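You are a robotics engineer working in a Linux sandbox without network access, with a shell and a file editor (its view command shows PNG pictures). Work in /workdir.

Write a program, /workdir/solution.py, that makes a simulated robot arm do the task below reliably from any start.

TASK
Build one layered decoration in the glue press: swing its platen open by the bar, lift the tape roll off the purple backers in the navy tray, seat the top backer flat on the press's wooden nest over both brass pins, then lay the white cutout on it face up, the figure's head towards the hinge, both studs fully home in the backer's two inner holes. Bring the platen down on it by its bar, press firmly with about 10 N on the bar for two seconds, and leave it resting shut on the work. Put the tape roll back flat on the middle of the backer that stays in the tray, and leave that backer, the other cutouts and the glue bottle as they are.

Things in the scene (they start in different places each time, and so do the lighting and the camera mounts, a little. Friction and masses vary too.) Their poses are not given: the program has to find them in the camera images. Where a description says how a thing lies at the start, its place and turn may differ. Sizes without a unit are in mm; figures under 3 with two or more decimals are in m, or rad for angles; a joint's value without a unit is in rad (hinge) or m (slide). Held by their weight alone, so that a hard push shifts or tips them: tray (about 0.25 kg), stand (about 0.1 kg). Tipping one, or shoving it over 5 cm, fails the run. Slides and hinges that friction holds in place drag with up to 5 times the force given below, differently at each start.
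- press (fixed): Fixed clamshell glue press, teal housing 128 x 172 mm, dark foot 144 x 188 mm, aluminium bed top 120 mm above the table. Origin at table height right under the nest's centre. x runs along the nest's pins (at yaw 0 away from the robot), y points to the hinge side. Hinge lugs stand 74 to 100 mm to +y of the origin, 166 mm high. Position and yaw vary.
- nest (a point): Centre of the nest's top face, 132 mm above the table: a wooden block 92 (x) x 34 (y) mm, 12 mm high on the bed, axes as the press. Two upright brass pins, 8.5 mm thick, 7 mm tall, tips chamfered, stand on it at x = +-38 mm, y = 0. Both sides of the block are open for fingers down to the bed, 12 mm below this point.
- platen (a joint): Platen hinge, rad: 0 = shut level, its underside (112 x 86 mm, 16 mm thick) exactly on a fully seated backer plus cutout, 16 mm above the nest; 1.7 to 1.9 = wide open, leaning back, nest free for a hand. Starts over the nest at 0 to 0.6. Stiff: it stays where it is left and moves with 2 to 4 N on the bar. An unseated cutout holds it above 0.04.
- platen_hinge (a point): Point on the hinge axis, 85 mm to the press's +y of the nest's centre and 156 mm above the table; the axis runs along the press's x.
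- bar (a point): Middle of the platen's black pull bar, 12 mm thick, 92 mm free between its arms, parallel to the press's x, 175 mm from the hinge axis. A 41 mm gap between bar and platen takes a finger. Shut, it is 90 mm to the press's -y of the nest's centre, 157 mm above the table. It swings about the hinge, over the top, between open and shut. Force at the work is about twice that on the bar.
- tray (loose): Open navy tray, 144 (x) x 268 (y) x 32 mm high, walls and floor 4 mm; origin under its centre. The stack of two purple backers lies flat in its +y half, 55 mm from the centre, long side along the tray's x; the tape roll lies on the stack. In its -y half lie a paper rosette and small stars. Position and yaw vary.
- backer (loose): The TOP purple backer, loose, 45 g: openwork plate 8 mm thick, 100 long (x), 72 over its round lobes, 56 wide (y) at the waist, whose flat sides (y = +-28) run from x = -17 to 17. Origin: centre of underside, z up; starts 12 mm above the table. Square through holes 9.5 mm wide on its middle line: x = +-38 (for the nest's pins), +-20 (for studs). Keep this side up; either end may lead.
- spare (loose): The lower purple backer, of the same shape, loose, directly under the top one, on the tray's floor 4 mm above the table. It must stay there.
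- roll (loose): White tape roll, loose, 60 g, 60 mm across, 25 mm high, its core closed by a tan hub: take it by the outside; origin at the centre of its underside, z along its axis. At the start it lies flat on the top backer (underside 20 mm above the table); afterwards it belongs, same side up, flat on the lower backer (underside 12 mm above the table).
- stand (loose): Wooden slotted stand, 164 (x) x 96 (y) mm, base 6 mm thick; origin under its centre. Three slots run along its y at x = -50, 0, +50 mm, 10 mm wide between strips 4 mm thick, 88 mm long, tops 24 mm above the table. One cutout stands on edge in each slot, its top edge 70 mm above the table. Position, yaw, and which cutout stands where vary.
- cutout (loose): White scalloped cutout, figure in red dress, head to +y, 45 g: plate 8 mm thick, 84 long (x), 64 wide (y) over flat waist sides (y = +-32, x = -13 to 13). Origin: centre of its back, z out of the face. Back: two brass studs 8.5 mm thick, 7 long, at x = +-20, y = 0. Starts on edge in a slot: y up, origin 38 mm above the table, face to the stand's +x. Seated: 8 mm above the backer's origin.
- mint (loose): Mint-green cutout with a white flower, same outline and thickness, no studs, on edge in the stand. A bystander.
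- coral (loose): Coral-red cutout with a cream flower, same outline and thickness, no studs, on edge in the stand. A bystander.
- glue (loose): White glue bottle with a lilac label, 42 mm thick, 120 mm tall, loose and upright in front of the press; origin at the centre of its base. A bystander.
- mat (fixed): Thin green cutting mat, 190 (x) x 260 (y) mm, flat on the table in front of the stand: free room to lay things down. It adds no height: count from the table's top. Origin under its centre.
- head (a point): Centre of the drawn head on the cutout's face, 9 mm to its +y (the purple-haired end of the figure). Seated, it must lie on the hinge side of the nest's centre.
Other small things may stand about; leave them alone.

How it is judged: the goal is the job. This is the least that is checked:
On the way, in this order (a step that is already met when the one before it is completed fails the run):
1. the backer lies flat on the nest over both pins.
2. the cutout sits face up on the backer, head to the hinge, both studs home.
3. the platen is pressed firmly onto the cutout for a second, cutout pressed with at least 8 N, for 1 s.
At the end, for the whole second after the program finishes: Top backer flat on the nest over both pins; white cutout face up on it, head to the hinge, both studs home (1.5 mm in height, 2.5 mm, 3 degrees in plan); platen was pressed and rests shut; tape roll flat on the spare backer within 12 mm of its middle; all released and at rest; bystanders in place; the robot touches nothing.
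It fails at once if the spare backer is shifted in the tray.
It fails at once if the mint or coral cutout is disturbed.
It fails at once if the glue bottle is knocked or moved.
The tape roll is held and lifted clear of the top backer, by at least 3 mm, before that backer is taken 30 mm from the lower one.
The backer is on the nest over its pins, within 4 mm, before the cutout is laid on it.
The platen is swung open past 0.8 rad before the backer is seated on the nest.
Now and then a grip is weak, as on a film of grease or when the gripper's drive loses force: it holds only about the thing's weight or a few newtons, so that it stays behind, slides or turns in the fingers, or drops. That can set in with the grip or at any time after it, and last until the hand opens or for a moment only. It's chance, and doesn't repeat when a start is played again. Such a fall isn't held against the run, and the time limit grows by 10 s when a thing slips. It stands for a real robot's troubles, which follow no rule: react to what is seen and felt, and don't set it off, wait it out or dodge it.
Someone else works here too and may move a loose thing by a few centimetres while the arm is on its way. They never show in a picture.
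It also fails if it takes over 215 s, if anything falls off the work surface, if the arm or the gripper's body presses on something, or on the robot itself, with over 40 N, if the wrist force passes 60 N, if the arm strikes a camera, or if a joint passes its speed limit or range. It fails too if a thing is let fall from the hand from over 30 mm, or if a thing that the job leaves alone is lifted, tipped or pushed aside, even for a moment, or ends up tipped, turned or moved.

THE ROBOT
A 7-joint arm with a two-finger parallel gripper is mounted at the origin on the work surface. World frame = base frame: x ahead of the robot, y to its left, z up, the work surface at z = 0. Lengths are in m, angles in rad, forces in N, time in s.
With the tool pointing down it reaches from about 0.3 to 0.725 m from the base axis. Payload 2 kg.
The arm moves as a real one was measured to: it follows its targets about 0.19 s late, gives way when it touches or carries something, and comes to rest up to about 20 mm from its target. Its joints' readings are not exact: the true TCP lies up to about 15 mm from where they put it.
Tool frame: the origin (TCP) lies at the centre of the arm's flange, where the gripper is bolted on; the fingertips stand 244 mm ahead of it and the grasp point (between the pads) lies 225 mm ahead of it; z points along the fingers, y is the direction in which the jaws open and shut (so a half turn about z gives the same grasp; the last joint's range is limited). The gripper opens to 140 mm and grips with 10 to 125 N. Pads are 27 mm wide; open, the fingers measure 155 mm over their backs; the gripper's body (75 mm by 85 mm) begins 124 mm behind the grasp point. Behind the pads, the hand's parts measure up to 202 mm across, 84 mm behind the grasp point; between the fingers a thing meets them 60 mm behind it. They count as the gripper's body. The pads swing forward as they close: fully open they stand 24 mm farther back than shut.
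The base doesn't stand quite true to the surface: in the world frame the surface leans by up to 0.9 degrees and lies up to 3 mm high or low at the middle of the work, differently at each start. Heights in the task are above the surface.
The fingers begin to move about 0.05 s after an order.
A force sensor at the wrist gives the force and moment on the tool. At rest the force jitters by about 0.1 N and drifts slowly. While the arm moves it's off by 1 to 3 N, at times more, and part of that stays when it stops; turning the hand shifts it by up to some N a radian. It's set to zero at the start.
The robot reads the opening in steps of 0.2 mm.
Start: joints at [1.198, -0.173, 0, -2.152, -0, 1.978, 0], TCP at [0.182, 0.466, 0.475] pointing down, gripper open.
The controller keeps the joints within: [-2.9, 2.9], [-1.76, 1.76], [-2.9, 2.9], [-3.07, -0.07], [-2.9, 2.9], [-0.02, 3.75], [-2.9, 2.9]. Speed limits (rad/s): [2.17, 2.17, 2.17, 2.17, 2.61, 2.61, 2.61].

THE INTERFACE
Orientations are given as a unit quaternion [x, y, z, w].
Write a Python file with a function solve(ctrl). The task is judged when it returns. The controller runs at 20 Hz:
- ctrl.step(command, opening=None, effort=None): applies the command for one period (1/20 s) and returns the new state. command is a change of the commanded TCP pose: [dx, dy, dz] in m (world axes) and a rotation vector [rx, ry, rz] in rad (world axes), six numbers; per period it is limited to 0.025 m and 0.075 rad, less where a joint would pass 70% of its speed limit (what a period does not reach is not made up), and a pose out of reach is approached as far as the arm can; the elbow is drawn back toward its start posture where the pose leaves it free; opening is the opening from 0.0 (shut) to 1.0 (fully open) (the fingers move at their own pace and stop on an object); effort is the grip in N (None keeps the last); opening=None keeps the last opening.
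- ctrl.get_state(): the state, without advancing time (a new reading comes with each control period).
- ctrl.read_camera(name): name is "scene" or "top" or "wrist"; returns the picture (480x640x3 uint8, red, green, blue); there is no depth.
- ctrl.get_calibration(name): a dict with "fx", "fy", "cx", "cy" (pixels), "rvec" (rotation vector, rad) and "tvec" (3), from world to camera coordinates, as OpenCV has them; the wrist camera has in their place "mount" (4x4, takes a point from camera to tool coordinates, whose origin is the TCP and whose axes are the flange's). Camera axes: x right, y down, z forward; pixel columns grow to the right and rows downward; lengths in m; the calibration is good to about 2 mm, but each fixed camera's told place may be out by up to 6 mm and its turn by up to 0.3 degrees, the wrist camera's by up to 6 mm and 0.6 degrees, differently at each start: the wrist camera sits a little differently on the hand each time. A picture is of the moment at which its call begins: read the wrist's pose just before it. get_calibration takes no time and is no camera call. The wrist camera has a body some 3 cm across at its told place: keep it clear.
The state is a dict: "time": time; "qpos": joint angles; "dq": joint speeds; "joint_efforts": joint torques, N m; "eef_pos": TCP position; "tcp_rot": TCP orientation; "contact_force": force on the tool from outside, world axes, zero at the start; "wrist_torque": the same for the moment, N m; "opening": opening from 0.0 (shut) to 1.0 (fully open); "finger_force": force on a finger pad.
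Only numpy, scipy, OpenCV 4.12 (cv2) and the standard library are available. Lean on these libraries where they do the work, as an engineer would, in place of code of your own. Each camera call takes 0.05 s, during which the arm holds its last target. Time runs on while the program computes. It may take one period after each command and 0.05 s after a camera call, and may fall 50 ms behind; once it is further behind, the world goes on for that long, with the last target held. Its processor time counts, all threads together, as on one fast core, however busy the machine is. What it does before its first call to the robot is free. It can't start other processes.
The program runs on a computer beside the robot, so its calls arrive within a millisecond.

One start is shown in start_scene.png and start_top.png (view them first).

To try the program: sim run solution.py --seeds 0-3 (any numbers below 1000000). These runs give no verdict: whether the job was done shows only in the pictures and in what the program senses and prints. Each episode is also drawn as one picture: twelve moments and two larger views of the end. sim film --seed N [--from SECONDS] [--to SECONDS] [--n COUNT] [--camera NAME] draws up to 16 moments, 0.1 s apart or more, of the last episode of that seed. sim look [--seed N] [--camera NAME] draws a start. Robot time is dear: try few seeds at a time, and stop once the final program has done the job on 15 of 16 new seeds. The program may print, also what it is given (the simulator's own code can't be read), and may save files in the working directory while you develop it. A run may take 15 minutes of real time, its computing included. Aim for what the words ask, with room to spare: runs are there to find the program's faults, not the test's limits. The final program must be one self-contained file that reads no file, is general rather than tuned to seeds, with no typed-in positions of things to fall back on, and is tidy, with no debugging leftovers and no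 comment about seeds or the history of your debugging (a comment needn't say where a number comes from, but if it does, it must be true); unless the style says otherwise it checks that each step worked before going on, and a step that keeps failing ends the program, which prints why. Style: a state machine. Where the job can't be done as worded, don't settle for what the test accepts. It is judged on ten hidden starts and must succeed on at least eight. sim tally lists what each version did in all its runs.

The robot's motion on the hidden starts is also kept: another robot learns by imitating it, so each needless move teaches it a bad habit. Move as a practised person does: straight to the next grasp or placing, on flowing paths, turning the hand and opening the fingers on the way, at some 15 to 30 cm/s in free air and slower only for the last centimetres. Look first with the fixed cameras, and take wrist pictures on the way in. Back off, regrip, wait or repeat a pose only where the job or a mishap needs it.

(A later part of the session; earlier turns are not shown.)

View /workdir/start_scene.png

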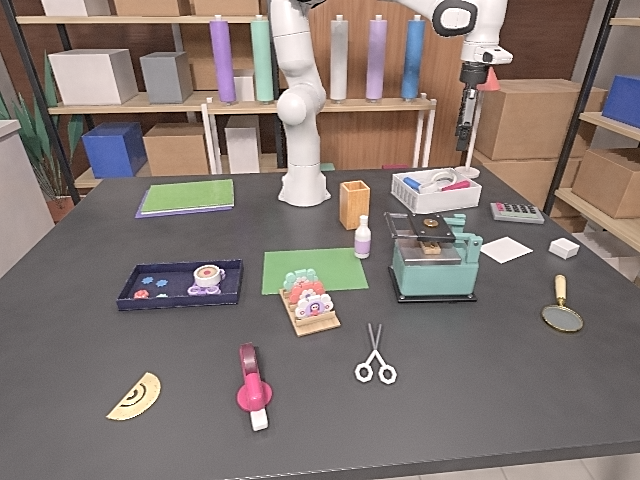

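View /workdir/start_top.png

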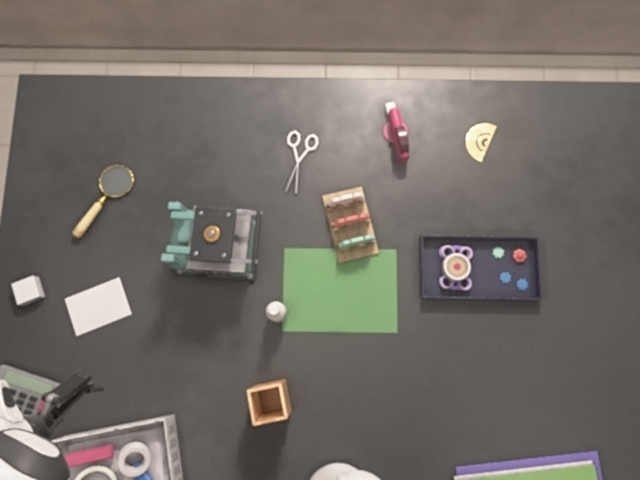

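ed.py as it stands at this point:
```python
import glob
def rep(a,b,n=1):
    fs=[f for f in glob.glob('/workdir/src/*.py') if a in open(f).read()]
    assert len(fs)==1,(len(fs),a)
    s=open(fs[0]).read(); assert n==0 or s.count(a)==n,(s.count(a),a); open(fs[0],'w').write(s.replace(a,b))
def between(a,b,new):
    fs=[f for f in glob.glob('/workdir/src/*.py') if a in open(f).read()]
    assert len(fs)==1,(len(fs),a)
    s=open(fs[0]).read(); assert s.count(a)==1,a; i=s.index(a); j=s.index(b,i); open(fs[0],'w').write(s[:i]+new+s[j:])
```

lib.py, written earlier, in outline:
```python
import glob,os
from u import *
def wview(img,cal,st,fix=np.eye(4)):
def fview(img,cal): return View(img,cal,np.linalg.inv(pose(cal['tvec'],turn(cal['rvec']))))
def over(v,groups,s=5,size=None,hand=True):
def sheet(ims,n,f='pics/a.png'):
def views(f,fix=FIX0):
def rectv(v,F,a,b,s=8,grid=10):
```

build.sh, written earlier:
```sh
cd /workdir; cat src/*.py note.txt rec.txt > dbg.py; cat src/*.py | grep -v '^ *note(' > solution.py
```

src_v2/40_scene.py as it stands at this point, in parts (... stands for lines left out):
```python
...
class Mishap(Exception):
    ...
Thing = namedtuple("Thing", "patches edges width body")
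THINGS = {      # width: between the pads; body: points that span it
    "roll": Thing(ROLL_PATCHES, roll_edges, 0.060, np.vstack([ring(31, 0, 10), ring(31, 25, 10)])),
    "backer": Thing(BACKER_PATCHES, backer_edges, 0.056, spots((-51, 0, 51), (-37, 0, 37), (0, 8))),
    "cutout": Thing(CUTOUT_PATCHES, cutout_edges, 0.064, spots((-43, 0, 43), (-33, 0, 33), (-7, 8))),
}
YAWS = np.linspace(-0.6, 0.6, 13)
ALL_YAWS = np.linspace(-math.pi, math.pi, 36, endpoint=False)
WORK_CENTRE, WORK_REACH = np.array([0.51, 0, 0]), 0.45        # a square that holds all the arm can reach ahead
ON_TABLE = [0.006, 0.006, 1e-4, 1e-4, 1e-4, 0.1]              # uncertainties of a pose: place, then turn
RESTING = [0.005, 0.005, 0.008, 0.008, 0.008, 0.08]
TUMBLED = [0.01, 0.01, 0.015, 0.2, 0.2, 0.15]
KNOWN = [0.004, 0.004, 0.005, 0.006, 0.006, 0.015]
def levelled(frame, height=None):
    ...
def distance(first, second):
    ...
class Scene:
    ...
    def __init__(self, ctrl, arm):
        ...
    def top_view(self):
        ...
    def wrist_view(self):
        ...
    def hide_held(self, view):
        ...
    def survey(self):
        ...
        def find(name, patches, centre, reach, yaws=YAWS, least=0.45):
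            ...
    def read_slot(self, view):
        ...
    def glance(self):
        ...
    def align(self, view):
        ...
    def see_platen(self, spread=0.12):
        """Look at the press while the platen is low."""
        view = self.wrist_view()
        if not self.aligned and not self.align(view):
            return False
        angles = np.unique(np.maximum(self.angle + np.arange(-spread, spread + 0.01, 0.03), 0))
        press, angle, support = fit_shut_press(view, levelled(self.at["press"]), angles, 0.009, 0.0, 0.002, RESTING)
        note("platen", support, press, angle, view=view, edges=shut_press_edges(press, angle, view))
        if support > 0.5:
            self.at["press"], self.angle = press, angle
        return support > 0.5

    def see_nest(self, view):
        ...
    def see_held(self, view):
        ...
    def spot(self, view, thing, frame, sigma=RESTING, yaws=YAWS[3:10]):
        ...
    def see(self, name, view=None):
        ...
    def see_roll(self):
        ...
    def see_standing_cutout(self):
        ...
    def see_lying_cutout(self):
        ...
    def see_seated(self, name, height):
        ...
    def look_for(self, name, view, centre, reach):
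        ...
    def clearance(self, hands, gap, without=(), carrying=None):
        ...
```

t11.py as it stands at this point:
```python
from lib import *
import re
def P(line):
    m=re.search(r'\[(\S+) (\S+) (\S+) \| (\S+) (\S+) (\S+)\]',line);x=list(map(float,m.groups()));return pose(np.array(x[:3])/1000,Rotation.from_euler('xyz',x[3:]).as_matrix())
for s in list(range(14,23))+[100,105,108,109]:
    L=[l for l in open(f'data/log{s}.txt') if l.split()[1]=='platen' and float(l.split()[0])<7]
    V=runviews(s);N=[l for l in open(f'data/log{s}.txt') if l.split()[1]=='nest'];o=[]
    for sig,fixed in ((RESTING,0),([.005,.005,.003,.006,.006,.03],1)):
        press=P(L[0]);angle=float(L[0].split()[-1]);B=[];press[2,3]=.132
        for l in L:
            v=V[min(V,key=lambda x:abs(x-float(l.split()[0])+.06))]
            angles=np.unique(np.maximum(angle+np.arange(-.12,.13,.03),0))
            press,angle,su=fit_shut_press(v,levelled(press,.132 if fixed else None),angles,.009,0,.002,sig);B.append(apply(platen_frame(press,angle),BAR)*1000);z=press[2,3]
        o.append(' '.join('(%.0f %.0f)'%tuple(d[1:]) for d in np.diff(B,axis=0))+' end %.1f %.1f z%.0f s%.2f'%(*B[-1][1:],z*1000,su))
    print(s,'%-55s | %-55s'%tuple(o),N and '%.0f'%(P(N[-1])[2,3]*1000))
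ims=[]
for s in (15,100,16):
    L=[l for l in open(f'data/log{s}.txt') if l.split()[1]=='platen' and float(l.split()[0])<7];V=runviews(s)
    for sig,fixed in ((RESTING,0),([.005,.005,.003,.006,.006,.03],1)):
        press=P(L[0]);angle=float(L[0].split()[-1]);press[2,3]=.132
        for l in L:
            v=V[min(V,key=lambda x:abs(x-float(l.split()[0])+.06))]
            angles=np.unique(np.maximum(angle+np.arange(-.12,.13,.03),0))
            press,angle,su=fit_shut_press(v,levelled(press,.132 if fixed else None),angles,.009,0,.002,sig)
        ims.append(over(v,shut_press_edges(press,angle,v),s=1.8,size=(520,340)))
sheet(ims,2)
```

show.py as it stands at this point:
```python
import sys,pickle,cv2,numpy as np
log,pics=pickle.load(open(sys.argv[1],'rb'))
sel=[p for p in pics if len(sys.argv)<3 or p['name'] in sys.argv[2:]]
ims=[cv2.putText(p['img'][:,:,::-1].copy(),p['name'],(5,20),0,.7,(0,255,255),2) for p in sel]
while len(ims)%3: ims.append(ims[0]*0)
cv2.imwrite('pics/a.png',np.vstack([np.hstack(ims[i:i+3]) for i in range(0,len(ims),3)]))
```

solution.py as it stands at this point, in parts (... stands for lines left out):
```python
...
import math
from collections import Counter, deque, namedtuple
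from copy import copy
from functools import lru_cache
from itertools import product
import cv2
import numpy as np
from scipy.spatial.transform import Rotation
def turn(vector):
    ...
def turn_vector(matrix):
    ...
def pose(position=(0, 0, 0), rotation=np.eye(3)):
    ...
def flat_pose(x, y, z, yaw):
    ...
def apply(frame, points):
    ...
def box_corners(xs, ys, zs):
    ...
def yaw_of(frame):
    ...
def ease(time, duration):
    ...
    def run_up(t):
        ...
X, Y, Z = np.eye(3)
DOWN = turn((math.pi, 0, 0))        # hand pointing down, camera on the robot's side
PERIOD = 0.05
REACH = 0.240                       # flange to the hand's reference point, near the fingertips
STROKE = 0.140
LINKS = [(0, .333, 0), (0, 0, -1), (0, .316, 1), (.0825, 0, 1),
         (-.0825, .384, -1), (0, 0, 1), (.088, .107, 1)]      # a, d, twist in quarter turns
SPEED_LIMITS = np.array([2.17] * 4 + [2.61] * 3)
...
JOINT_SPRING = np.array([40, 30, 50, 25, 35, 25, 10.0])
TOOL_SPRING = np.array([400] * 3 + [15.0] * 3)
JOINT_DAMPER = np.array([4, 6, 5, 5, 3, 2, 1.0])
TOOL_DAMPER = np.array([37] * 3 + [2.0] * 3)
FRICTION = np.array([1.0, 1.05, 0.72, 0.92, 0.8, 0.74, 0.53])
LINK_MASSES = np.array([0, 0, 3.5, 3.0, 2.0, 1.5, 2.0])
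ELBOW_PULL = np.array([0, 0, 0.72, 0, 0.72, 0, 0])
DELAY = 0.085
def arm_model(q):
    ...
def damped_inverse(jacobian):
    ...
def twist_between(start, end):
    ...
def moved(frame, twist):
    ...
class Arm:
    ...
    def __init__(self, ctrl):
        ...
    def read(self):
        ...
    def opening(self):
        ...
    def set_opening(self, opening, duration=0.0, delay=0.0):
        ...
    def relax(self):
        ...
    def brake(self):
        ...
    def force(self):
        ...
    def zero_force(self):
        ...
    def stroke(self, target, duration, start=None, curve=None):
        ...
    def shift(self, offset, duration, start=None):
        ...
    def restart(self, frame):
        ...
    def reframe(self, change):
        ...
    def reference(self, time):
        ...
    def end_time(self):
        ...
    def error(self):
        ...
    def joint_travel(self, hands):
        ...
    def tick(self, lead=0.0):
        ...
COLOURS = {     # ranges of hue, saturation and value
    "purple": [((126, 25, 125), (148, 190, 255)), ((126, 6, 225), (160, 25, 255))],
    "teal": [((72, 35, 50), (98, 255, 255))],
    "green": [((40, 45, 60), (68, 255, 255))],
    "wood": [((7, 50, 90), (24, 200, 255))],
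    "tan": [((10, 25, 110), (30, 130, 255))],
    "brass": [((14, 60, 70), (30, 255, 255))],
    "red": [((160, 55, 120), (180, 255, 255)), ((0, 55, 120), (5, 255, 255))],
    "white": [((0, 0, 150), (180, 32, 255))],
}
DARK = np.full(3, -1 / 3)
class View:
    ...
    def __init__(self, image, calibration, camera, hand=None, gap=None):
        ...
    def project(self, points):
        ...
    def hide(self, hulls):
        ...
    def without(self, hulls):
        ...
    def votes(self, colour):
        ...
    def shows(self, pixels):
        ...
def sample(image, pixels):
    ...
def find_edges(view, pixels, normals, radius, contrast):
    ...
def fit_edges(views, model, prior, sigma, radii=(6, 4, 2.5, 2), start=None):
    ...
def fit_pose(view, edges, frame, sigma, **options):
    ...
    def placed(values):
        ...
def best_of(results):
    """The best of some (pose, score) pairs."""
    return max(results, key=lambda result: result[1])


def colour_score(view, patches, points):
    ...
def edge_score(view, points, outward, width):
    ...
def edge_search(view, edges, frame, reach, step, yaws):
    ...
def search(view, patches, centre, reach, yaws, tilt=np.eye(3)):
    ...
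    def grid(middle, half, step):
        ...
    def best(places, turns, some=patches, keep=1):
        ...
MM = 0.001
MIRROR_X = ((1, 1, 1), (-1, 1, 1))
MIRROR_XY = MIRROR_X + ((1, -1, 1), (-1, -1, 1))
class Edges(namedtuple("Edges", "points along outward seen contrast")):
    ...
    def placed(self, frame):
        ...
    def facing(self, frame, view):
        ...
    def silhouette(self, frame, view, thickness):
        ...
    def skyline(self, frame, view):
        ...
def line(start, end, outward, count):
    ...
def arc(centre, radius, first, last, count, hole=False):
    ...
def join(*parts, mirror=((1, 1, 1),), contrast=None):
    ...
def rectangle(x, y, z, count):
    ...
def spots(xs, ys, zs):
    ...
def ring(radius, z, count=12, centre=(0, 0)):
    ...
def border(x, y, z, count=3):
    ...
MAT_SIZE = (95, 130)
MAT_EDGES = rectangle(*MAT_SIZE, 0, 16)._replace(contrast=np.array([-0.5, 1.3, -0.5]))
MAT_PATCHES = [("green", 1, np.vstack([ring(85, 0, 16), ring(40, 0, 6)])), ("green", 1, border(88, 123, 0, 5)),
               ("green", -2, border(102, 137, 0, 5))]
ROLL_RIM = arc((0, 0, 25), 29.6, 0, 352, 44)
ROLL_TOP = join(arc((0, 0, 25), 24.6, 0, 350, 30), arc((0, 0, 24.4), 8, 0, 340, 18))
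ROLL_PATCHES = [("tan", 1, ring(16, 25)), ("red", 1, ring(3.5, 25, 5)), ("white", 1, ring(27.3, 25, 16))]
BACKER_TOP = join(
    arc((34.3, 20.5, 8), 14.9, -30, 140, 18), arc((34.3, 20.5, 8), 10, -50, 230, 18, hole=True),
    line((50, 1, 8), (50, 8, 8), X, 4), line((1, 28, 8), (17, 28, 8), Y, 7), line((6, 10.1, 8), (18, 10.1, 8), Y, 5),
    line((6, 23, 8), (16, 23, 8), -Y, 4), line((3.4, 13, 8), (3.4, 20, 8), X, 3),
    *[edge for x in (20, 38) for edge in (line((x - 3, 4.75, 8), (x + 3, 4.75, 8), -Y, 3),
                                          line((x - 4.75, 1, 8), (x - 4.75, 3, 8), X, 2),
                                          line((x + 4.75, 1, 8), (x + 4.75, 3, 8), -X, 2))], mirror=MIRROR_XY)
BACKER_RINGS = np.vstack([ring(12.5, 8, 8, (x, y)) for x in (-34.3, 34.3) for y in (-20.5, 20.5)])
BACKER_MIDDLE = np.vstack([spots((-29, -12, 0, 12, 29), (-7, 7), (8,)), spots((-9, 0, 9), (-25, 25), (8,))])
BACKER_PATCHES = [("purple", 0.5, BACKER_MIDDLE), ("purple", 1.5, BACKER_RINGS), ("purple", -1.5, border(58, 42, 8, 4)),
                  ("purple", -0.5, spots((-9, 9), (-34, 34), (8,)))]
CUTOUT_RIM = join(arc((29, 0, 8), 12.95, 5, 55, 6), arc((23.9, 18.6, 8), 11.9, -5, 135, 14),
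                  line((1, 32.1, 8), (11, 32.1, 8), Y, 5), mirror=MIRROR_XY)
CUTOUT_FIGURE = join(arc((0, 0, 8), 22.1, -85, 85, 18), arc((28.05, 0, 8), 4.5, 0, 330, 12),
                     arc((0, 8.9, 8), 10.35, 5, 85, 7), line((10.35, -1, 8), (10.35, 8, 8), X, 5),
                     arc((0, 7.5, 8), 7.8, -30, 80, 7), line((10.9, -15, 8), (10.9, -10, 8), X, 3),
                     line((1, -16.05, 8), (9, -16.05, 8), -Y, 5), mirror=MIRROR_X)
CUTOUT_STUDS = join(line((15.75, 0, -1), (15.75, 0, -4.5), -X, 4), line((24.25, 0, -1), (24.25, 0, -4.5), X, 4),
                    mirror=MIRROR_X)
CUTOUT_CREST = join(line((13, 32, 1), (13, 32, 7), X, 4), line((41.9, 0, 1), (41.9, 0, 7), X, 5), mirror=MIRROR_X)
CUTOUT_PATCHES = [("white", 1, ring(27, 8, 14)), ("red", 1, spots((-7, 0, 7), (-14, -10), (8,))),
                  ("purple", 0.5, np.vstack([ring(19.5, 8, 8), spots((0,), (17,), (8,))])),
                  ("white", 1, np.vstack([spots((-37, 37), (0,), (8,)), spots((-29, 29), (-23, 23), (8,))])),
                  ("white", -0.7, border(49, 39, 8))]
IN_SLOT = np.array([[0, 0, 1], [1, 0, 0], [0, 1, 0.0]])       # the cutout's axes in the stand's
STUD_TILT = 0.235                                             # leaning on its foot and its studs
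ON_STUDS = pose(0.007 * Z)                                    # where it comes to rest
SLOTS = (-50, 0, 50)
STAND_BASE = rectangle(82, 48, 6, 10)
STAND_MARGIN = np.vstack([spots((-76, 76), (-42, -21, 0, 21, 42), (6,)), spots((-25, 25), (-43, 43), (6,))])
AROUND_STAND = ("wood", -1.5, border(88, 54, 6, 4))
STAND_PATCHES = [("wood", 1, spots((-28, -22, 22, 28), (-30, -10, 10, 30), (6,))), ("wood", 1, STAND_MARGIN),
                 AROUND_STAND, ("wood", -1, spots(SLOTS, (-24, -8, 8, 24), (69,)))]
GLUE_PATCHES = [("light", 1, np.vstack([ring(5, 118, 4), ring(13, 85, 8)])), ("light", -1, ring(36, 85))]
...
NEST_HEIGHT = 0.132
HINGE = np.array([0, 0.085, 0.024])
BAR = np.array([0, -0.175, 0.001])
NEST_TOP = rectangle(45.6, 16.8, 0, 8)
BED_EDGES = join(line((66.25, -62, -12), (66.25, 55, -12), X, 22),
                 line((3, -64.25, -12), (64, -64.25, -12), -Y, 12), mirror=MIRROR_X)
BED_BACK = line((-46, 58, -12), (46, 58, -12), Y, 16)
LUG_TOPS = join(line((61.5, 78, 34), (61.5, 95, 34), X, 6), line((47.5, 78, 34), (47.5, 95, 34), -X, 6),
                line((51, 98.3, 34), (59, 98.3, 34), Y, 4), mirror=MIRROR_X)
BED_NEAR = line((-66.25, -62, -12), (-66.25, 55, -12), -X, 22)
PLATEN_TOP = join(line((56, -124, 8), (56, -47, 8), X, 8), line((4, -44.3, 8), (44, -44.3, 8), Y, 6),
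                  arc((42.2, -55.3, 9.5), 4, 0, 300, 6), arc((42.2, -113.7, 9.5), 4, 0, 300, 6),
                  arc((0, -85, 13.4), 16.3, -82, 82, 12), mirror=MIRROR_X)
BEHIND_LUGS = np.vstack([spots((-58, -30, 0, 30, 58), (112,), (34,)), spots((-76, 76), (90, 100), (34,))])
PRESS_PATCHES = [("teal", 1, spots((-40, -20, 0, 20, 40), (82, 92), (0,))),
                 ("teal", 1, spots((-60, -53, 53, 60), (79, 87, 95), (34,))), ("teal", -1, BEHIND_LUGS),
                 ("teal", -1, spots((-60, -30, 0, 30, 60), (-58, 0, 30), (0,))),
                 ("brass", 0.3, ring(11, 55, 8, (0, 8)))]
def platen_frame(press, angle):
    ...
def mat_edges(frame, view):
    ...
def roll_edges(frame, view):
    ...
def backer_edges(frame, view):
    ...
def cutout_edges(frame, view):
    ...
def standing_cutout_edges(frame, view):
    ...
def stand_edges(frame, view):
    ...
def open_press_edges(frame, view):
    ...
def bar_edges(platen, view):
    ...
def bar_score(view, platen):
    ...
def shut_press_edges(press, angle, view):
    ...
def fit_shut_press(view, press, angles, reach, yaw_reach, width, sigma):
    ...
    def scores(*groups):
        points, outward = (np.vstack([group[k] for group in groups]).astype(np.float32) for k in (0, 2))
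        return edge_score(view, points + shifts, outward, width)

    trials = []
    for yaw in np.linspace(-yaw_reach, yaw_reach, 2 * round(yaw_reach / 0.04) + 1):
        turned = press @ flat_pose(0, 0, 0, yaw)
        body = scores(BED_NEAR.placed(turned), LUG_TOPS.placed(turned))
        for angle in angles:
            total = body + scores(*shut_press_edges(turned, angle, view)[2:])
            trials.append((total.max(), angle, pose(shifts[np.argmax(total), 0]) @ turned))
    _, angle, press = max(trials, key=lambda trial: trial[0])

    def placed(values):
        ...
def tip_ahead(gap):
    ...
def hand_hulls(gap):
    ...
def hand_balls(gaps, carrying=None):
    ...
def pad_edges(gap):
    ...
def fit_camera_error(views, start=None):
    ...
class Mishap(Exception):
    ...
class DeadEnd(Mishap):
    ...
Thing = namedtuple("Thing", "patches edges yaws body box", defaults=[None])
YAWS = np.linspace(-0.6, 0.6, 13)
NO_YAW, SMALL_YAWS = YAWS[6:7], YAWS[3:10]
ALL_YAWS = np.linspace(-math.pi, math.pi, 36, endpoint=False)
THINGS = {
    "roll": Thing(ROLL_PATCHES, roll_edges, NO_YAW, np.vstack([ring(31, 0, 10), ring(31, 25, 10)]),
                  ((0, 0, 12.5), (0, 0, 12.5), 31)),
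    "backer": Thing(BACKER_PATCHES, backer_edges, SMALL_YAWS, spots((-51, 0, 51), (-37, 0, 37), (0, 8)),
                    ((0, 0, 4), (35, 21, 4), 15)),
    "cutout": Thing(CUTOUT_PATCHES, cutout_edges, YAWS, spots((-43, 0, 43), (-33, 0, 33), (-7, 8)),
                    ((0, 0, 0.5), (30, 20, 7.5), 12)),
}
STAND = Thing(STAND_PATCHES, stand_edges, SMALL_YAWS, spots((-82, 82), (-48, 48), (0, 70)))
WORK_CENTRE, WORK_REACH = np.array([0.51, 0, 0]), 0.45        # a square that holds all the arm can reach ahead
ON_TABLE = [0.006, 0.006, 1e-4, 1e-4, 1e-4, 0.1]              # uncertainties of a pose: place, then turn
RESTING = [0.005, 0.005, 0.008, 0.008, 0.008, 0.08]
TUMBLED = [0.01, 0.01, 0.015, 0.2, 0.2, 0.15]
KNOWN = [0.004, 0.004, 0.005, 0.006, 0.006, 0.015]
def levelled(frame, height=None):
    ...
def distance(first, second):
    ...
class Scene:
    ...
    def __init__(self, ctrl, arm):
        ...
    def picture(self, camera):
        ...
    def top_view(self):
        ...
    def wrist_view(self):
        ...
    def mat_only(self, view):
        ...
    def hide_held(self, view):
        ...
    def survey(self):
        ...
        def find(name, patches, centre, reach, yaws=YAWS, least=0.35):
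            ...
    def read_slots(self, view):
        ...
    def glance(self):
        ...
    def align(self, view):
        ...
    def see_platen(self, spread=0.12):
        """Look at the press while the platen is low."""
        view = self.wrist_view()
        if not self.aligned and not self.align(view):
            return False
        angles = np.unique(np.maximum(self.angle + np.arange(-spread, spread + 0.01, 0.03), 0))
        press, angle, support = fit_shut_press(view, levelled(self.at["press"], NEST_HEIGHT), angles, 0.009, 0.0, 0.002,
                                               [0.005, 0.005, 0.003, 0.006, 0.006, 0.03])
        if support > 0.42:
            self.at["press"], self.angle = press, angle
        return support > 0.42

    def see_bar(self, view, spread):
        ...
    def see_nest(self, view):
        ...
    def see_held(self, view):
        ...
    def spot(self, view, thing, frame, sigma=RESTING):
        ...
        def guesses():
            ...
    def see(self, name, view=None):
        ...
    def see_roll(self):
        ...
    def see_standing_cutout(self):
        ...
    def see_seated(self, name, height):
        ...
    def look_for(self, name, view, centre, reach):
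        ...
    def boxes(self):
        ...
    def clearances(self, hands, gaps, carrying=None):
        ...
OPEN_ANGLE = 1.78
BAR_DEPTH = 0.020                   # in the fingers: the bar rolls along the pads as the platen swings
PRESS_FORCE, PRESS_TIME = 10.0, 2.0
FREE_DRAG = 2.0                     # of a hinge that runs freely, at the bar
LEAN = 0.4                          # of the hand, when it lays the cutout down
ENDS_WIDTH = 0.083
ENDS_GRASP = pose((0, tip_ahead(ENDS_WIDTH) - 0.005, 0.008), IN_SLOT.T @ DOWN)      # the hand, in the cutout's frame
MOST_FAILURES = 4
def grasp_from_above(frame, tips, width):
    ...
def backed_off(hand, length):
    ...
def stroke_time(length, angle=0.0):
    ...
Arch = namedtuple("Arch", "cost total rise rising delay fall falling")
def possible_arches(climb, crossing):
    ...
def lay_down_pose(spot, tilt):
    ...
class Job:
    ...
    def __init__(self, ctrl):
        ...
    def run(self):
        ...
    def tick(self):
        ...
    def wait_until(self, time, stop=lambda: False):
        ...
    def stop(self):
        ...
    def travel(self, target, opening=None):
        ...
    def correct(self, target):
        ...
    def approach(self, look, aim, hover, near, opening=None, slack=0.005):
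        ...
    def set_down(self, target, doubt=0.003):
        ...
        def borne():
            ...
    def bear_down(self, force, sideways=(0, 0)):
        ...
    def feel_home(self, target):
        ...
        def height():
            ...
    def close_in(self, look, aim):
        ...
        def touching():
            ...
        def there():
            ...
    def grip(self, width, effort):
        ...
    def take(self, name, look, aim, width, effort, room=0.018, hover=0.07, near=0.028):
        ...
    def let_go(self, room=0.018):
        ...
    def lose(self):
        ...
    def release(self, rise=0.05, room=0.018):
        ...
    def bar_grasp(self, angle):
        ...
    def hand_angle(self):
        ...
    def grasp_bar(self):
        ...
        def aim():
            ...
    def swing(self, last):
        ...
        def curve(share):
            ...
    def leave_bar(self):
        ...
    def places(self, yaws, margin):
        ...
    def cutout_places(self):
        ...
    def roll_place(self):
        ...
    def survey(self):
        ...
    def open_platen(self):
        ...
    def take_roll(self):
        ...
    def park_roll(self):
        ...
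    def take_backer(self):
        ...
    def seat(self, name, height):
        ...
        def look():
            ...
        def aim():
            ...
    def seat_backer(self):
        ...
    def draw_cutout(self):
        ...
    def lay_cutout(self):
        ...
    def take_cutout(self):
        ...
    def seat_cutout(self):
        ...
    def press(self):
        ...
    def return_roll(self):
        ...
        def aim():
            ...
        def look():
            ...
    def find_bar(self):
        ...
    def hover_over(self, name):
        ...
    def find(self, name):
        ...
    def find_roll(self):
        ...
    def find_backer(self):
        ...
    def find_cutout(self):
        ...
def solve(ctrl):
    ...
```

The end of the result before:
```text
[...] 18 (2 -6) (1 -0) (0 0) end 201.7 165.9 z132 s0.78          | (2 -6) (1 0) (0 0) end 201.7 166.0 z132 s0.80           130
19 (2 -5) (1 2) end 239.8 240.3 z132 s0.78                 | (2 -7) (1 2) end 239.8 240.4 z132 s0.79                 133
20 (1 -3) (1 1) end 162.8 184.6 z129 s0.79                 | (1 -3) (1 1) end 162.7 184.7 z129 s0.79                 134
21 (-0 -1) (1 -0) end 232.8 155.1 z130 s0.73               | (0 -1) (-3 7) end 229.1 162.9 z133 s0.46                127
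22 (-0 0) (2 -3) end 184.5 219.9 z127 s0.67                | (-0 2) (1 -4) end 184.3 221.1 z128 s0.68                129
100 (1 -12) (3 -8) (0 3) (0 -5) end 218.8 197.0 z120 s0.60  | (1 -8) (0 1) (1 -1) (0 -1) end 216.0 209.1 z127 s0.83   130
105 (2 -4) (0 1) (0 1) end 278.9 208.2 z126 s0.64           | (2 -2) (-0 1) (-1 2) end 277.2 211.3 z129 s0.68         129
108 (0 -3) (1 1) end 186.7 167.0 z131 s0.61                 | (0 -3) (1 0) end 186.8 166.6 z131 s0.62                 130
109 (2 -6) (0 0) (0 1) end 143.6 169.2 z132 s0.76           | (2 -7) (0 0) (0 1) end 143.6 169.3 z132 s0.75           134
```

```bash
cd /workdir && cat > p12.py <<'E'
from ed import *
between('''        press, angle, support = fit_shut_press(view, levelled(self.at["press"], NEST''','''        note("platen"''','''        rough, sigma = levelled(self.at["press"], NEST_HEIGHT), [0.005, 0.005, 0.003, 0.006, 0.006, 0.03]
        press, angle, support = best_of([refine_shut_press(view, rough, self.angle, sigma),
                                         fit_shut_press(view, rough, angles, 0.009, 0.0, 0.002, sigma)])
''')
rep('''    """The best of some (pose, score) pairs."""
    return max(results, key=lambda result: result[1])''','''    """The best of some results, each of which ends with its score."""
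    return max(results, key=lambda result: result[-1])''')
rep('''            trials.append((total.max(), angle, pose(shifts[np.argmax(total), 0]) @ turned))
    _, angle, press = max(trials, key=lambda trial: trial[0])

    def placed''','''            trials.append((pose(shifts[np.argmax(total), 0]) @ turned, angle, total.max()))
    return refine_shut_press(view, *best_of(trials)[:2], sigma)


def refine_shut_press(view, press, angle, sigma):
    def placed''')
E
python3 p12.py; sh build.sh; cat > t12.py <<'E'
from lib import *
import re,time
exec(open('t11.py').read().split('for s in')[0])
CLOCK[0]=type('a',(),{'get_state':lambda s:{'time':0}})()
for s in list(range(14,23))+[100,105,108,109]:
    L=[l for l in open(f'data/log{s}.txt') if l.split()[1]=='platen' and float(l.split()[0])<7]
    V=runviews(s);sc=Scene(type('c',(),{'get_calibration':lambda s,n:0})(),None);sc.aligned=True;sc.at['press']=P(L[0]);sc.angle=float(L[0].split()[-1]);B=[];S=[]
    for l in L:
        v=V[min(V,key=lambda x:abs(x-float(l.split()[0])+.06))];sc.wrist_view=lambda:v;t=time.time();sc.see_platen();t=time.time()-t;B.append(apply(platen_frame(sc.at['press'],sc.angle),BAR)*1000);S.append(LINES[-1].split()[2])
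    print(s,' '.join('(%.0f %.0f)'%tuple(d[1:]) for d in np.diff(B,axis=0)),B[-1].round(1),S,'%.3f'%t)
E
python3 t12.py
```

```text
14 (1 4) (1 0) [561.7 209.4 240.4] ['0.759', '0.779', '0.746'] 0.046
15 (4 -1) (1 -1) (1 1) [501.1 214.4 247.5] ['0.606', '0.643', '0.697', '0.664'] 0.045
16 (1 0) (1 -1) [505.3 161.3 251.1] ['0.794', '0.767', '0.700'] 0.052
17 (1 -8) (0 0) (1 1) [554.2 225.8 208.6] ['0.729', '0.868', '0.839', '0.849'] 0.047
18 (2 -6) (1 0) (0 0) [537.2 201.7 166. ] ['0.625', '0.766', '0.767', '0.780'] 0.043
19 (2 -6) (1 2) [563.9 239.8 240.6] ['0.537', '0.825', '0.783'] 0.047
20 (1 -3) (1 1) [530.3 162.7 184.7] ['0.831', '0.855', '0.787'] 0.047
21 (0 -1) (1 -1) [518.7 232.9 154.9] ['0.745', '0.556', '0.649'] 0.042
22 (-0 1) (1 -3) [519.9 184.2 221.1] ['0.808', '0.750', '0.681'] 0.046
100 (0 -7) (1 0) (1 -1) (0 -0) [490.3 216.  209.1] ['0.525', '0.758', '0.774', '0.917', '0.836'] 0.047
105 (2 -3) (-0 1) (-1 2) [499.4 277.3 211.3] ['0.746', '0.756', '0.746', '0.684'] 0.050
108 (0 -3) (1 0) [571.  186.8 166.6] ['0.792', '0.703', '0.623'] 0.044
109 (2 -7) (0 0) (0 1) [567.6 143.6 169.3] ['0.780', '0.735', '0.728', '0.761'] 0.045
```

```bash
cd /workdir && sh build.sh; awk 'length>120' solution.py; md5sum solution.py; sim run solution.py --seeds 200-207 | grep -v printed; sim tally | tail -2
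```

```text
35e754eaa1f7f9653d0fa21104e3e3b5  solution.py
seed 200: ran (57.63 s, 0.33 s of it while the program computed)
  peaks (forces smoothed over 0.04 s; joint_speed as a share of its limit): {'wrist_N': 16.01, 'joint_speed': 0.5}
    Done in 56.3 s.
seed 201: ran (58.47 s, 0.27 s of it while the program computed)
  peaks (forces smoothed over 0.04 s; joint_speed as a share of its limit): {'wrist_N': 16.65, 'joint_speed': 0.48}
    Done in 57.1 s.
seed 202: ran (60.44 s, 0.29 s of it while the program computed)
  peaks (forces smoothed over 0.04 s; joint_speed as a share of its limit): {'wrist_N': 17.12, 'joint_speed': 0.49}
    'lay cutout' failed at 25.9 s: it slipped from the fingers.
    Done in 59.1 s.
seed 203: ran (57.4 s, 0.3 s of it while the program computed)
  peaks (forces smoothed over 0.04 s; joint_speed as a share of its limit): {'wrist_N': 17.01, 'joint_speed': 0.49}
    Done in 56.0 s.
seed 204: ran (56.93 s, 0.18 s of it while the program computed)
  peaks (forces smoothed over 0.04 s; joint_speed as a share of its limit): {'wrist_N': 16.08, 'joint_speed': 0.49}
    Done in 55.6 s.
seed 205: ran (57.62 s, 0.17 s of it while the program computed)
  peaks (forces smoothed over 0.04 s; joint_speed as a share of its limit): {'wrist_N': 16.18, 'joint_speed': 0.51}
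    Done in 56.3 s.
seed 206: ran (57.74 s, 0.19 s of it while the program computed)
  peaks (forces smoothed over 0.04 s; joint_speed as a share of its limit): {'wrist_N': 16.48, 'joint_speed': 0.52}
    Done in 56.4 s.
seed 207: ran (57.03 s, 0.18 s of it while the program computed)
  peaks (forces smoothed over 0.04 s; joint_speed as a share of its limit): {'wrist_N': 16.45, 'joint_speed': 0.53}
    Done in 55.7 s.
seed 200 drawn, picture: /workdir/pics/film_73_200.png
seed 201 drawn, picture: /workdir/pics/film_73_201.png
seed 202 drawn, picture: /workdir/pics/film_73_202.png
seed 203 drawn, picture: /workdir/pics/film_73_203.png
seed 204 drawn, picture: /workdir/pics/film_73_204.png
seed 205 drawn, picture: /workdir/pics/film_73_205.png
seed 206 drawn, picture: /workdir/pics/film_73_206.png
seed 207 drawn, picture: /workdir/pics/film_73_207.png
8 run
version 17, dbg.py: 4 runs, on seeds 100,105,108-109; peak wrist force 17 N, highest fall 1 mm, largest shift of a thing to be left alone 0 mm
version 18, solution.py as it stands: 8 runs, on seeds 200-207; peak wrist force 17 N, highest fall 4 mm, largest shift of a thing to be left alone 0 mm
```

```bash
cd /workdir && sim run solution.py --seeds 208-215 | grep -v printed; sim tally | tail -1; sim film --seed 200 --from 38 --to 44 --n 6 --camera wrist
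```

```text
seed 208: ran (57.48 s, 0.23 s of it while the program computed)
  peaks (forces smoothed over 0.04 s; joint_speed as a share of its limit): {'wrist_N': 14.8, 'joint_speed': 0.51}
    Done in 56.1 s.
seed 209: ran (56.98 s, 0.17 s of it while the program computed)
  peaks (forces smoothed over 0.04 s; joint_speed as a share of its limit): {'wrist_N': 17.18, 'joint_speed': 0.51}
    Done in 55.6 s.
seed 210: ran (58.43 s, 0.17 s of it while the program computed)
  peaks (forces smoothed over 0.04 s; joint_speed as a share of its limit): {'wrist_N': 16.06, 'joint_speed': 0.51}
    Done in 57.1 s.
seed 211: ran (59.62 s, 0.17 s of it while the program computed)
  peaks (forces smoothed over 0.04 s; joint_speed as a share of its limit): {'wrist_N': 16.51, 'joint_speed': 0.5}
    'seat backer' failed at 17.9 s: it slipped from the fingers.
    Done in 58.3 s.
seed 212: ran (58.7 s, 0.2 s of it while the program computed)
  peaks (forces smoothed over 0.04 s; joint_speed as a share of its limit): {'wrist_N': 14.05, 'joint_speed': 0.53}
    Done in 57.4 s.
seed 213: ran (58.24 s, 0.19 s of it while the program computed)
  peaks (forces smoothed over 0.04 s; joint_speed as a share of its limit): {'wrist_N': 16.44, 'joint_speed': 0.49}
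    Done in 56.9 s.
seed 214: ran (58.93 s, 0.23 s of it while the program computed)
  peaks (forces smoothed over 0.04 s; joint_speed as a share of its limit): {'wrist_N': 17.57, 'joint_speed': 0.5}
    Done in 57.6 s.
seed 215: ran (57.62 s, 0.17 s of it while the program computed)
  peaks (forces smoothed over 0.04 s; joint_speed as a share of its limit): {'wrist_N': 17.21, 'joint_speed': 0.52}
    Done in 56.3 s.
seed 208 drawn, picture: /workdir/pics/film_81_208.png
seed 209 drawn, picture: /workdir/pics/film_81_209.png
seed 210 drawn, picture: /workdir/pics/film_81_210.png
seed 211 drawn, picture: /workdir/pics/film_81_211.png
seed 212 drawn, picture: /workdir/pics/film_81_212.png
seed 213 drawn, picture: /workdir/pics/film_81_213.png
seed 214 drawn, picture: /workdir/pics/film_81_214.png
seed 215 drawn, picture: /workdir/pics/film_81_215.png
8 run
version 18, solution.py as it stands: 16 runs, on seeds 200-215; peak wrist force 18 N, highest fall 6 mm, largest shift of a thing to be left alone 1 mm
picture: /workdir/pics/part_2_200.png
```

```bash
cd /workdir && for s in $(seq 200 215); do sim film --seed $s --from 39 --to 44 --n 6 --camera wrist; done > parts.txt; cat parts.txt | head -3; python3 - <<'E'
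import cv2,glob,numpy as np
ims=[]
for s in range(200,216):
    f=sorted(glob.glob(f'pics/film_*_{s}.png'))[-1];a=cv2.imread(f)
    o=np.hstack([a[760:1010,170:420],cv2.resize(a[800:975,700:875],(250,250))]);cv2.putText(o,str(s),(3,18),0,.6,(0,255,255),2);ims.append(o)
cv2.imwrite('pics/a.png',np.vstack([np.hstack(ims[i:i+4]) for i in range(0,16,4)]))
print(cv2.imread(open('parts.txt').read().split()[1]).shape)
E
```

View /workdir/pics/a.png

View /workdir/pics/part_2_200.png

```text
picture: /workdir/pics/part_3_200.png
picture: /workdir/pics/part_4_201.png
picture: /workdir/pics/part_5_202.png
(600, 1200, 3)
```

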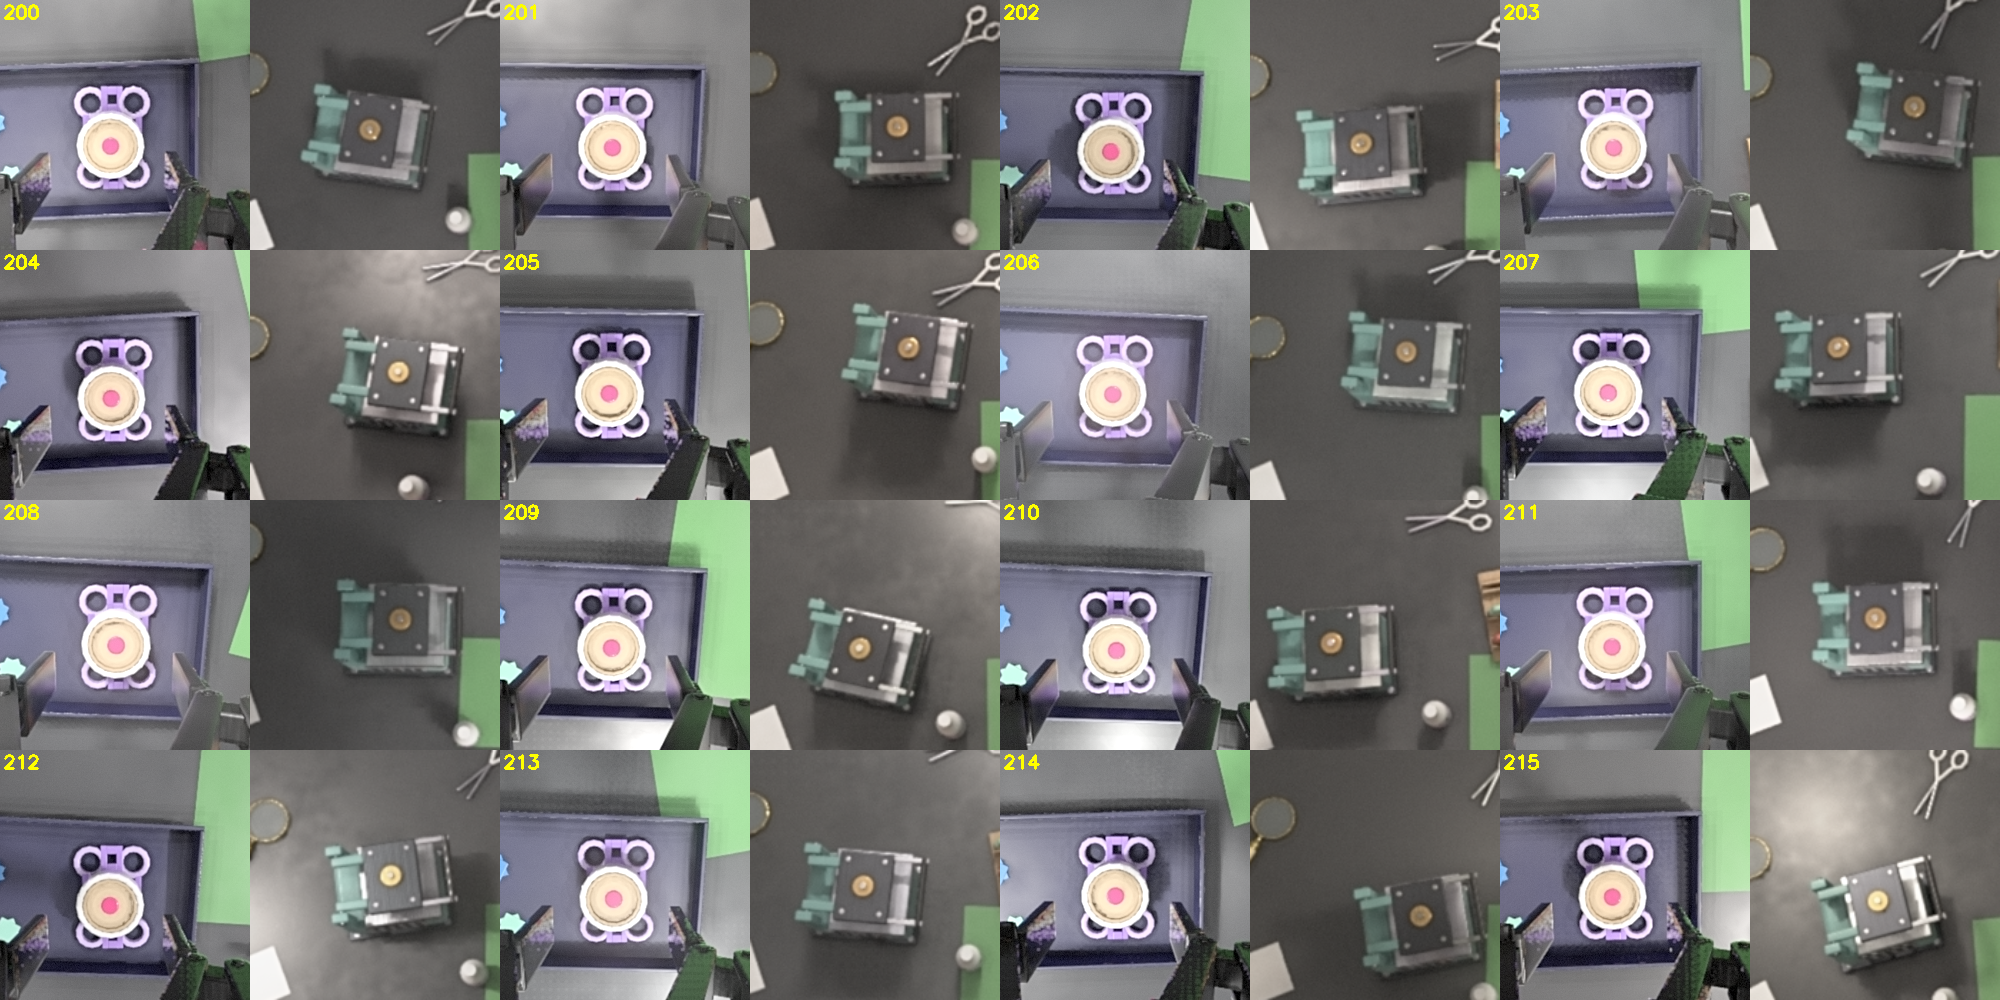

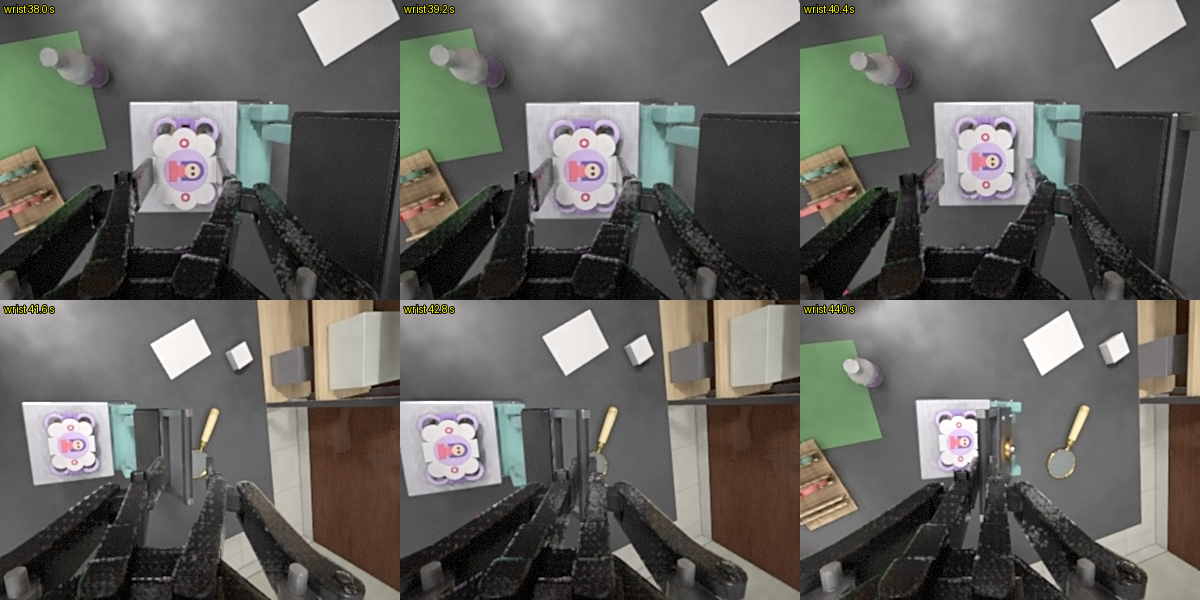

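```bash
cd /workdir && python3 - <<'E'
import cv2,numpy as np
ims=[]
for l in open('parts.txt'):
    f=l.split()[1];s=int(f[-7:-4]);a=cv2.imread(f);k={202:5,211:4,214:4,210:4,212:4}.get(s,3)
    o=a[(k//3)*300:(k//3)*300+300,(k%3)*400:(k%3)*400+400][60:240,0:270];o=cv2.resize(o,None,fx=1.8,fy=1.8,interpolation=cv2.INTER_CUBIC);cv2.putText(o,str(s),(3,18),0,.6,(0,255,255),2);ims.append(o)
cv2.imwrite('pics/a.png',np.vstack([np.hstack(ims[i:i+4]) for i in range(0,16,4)]))
E
md5sum solution.py; grep -nE "open\(|pickle|note\(|seed" solution.py; grep -n "#" solution.py | grep -v -- "-----" | cut -c1-170; sed -n '/def survey(self):/,+6p' solution.py | tail -8
```

View /workdir/pics/a.png

```text
35e754eaa1f7f9653d0fa21104e3e3b5  solution.py
64:DOWN = turn((math.pi, 0, 0))        # hand pointing down, camera on the robot's side
70:REACH = 0.240                       # flange to the hand's reference point, near the fingertips
73:         (-.0825, .384, -1), (0, 0, 1), (.088, .107, 1)]      # a, d, twist in quarter turns
76:# A model of the arm's springs, dampers and friction.
121:        self.finger_plan, self.effort = ((0, 0), (STROKE, STROKE)), 20.0       # times and openings
122:        self.mounting = np.eye(4)           # from the frame of the arm's readings to the table's
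126:        self.slip = np.zeros(7)             # share of each joint's friction now being pushed against
127:        self.trim = np.zeros(7)             # integral torque
128:        self.yielding = False               # in contact: do not fight position errors
129:        self.floating = False               # in contact: hold the path, but let the height be what it is
130:        self.push = np.zeros(3)             # force to exert with the fingers
264:COLOURS = {     # ranges of hue, saturation and value
352:    values = np.r_[prior if start is None else start, 0.0]      # last: how far outlines bloom, in pixels
523:# A patch is (colour, weight, points); a negative weight says that the colour is not there.
524:# A thing's first patch lies near its middle.
560:IN_SLOT = np.array([[0, 0, 1], [1, 0, 0], [0, 1, 0.0]])       # the cutout's axes in the stand's
561:STUD_TILT = 0.235                                             # leaning on its foot and its studs
562:ON_STUDS = pose(0.007 * Z)                                    # where it comes to rest
573:# The press's frame is that of its nest. The platen's lies on the hinge axis.
749:# yaws: how it may have turned; body: points that span it; box: its middle, half size and rounding in plan
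763:WORK_CENTRE, WORK_REACH = np.array([0.51, 0, 0]), 0.45        # a square that holds all the arm can reach ahead
764:ON_TABLE = [0.006, 0.006, 1e-4, 1e-4, 1e-4, 0.1]              # uncertainties of a pose: place, then turn
785:        self.angle = 0.0                # of the platen
786:        self.slot = 0.0                 # the white cutout's, along the stand
791:        self.stacked = True             # the top backer has not left the spare
1044:BAR_DEPTH = 0.020                   # in the fingers: the bar rolls along the pads as the platen swings
1046:FREE_DRAG = 2.0                     # of a hinge that runs freely, at the bar
1047:LEAN = 0.4                          # of the hand, when it lays the cutout down
1049:ENDS_GRASP = pose((0, tip_ahead(ENDS_WIDTH) - 0.005, 0.008), IN_SLOT.T @ DOWN)      # the hand, in the cutout's frame
1098:        self.grip_width = None          # of what the fingers should be holding
1173:            # Near either end the hand need not keep farther from a thing than it is at that end.
1420:        effort = np.linalg.norm(hands[:, :3] - hand[:3], axis=1) @ (0.1, 0, 0, 1)      # turning and travelling
1448:        self.at["mat"] = levelled(self.at["mat"], self.at["spare"][2, 3] - 0.004)       # the table, seen from close by
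            if score < least:
    def survey(self):
        self.scene.survey()
        return self.open_platen

    def open_platen(self):
        self.grasp_bar()
        self.swing(OPEN_ANGLE)
```

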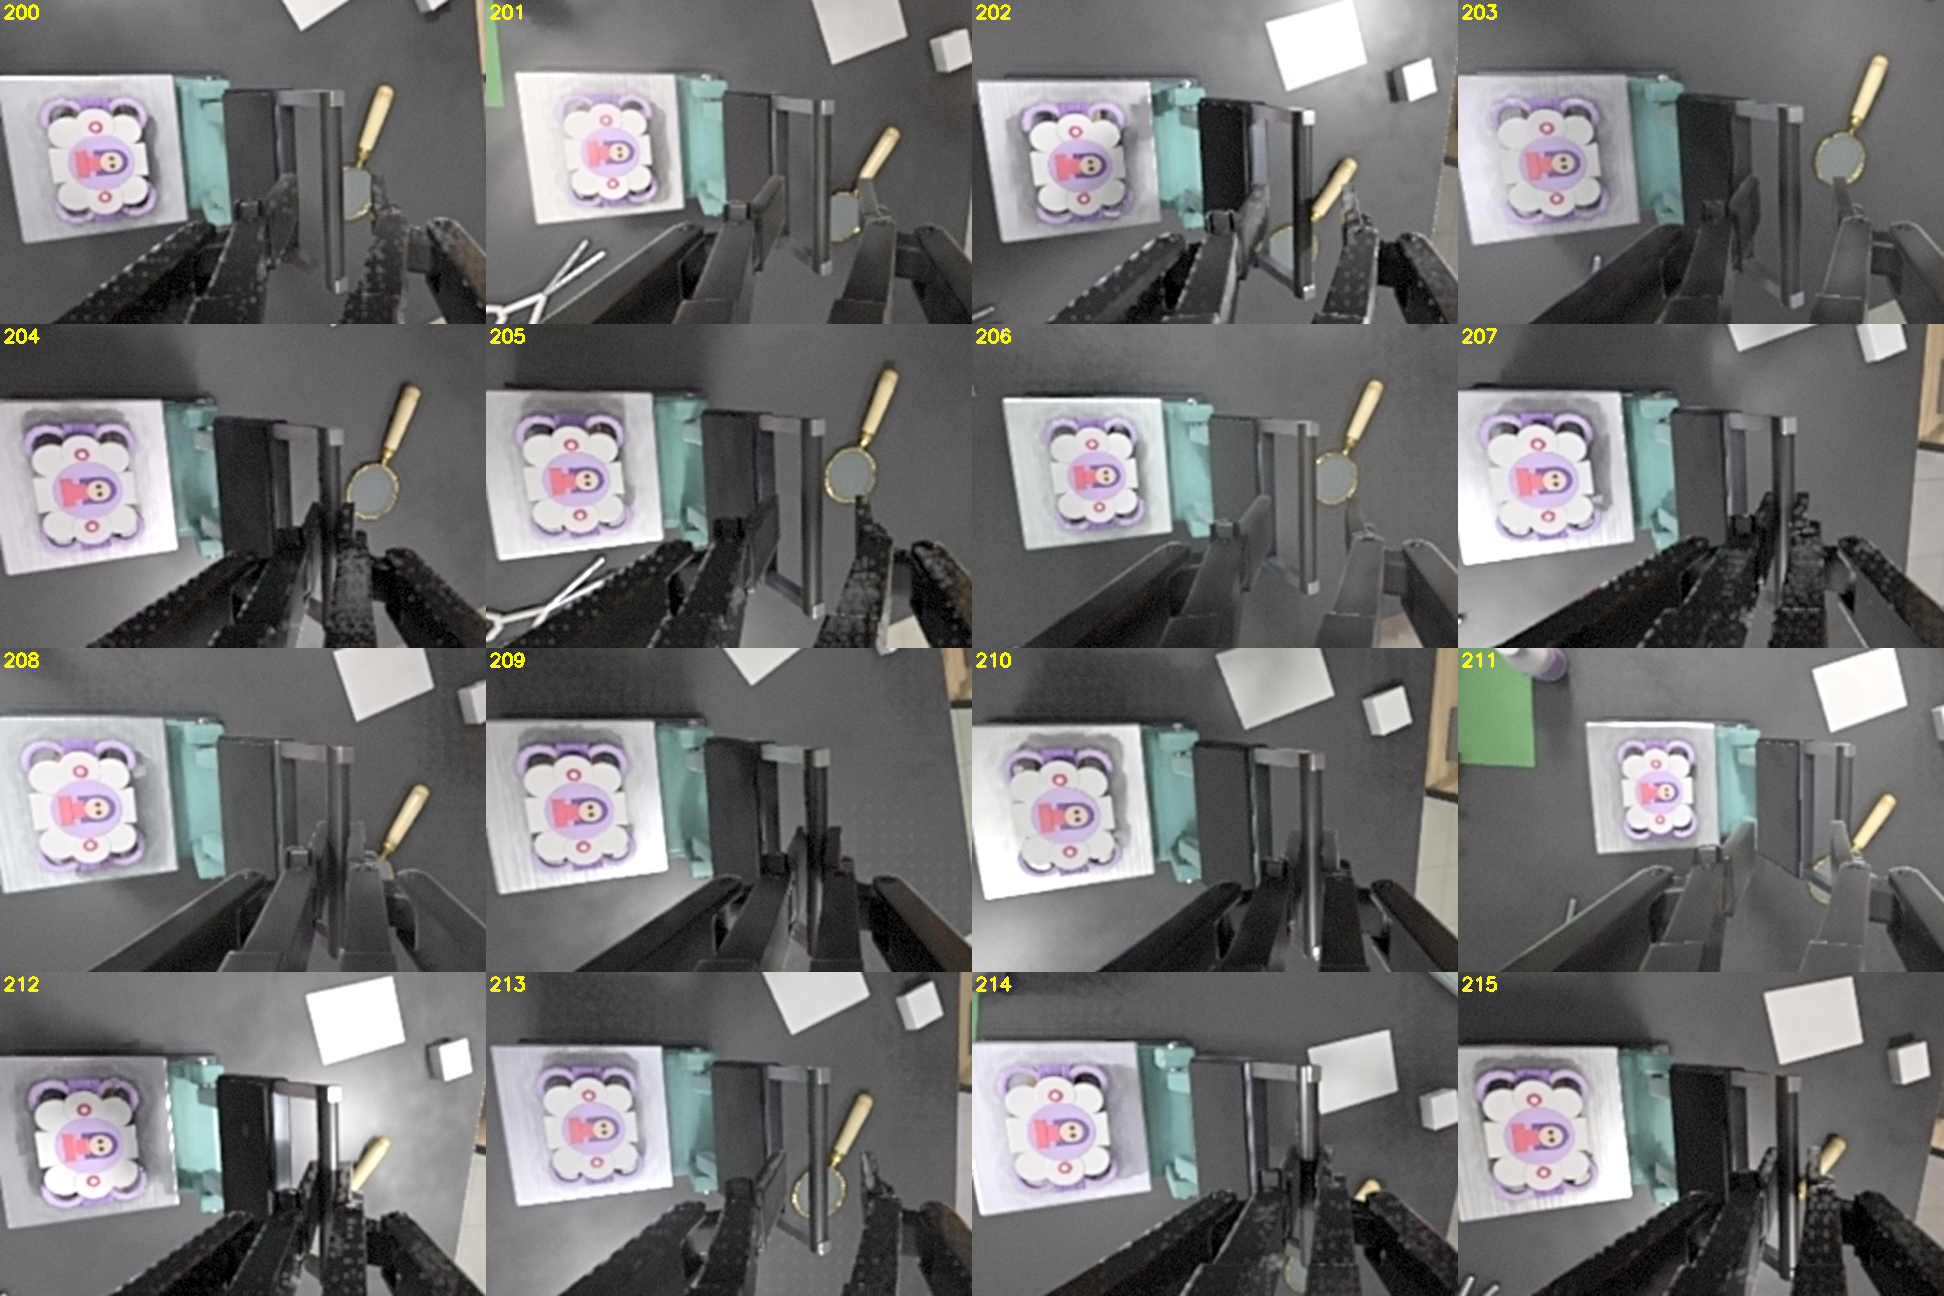

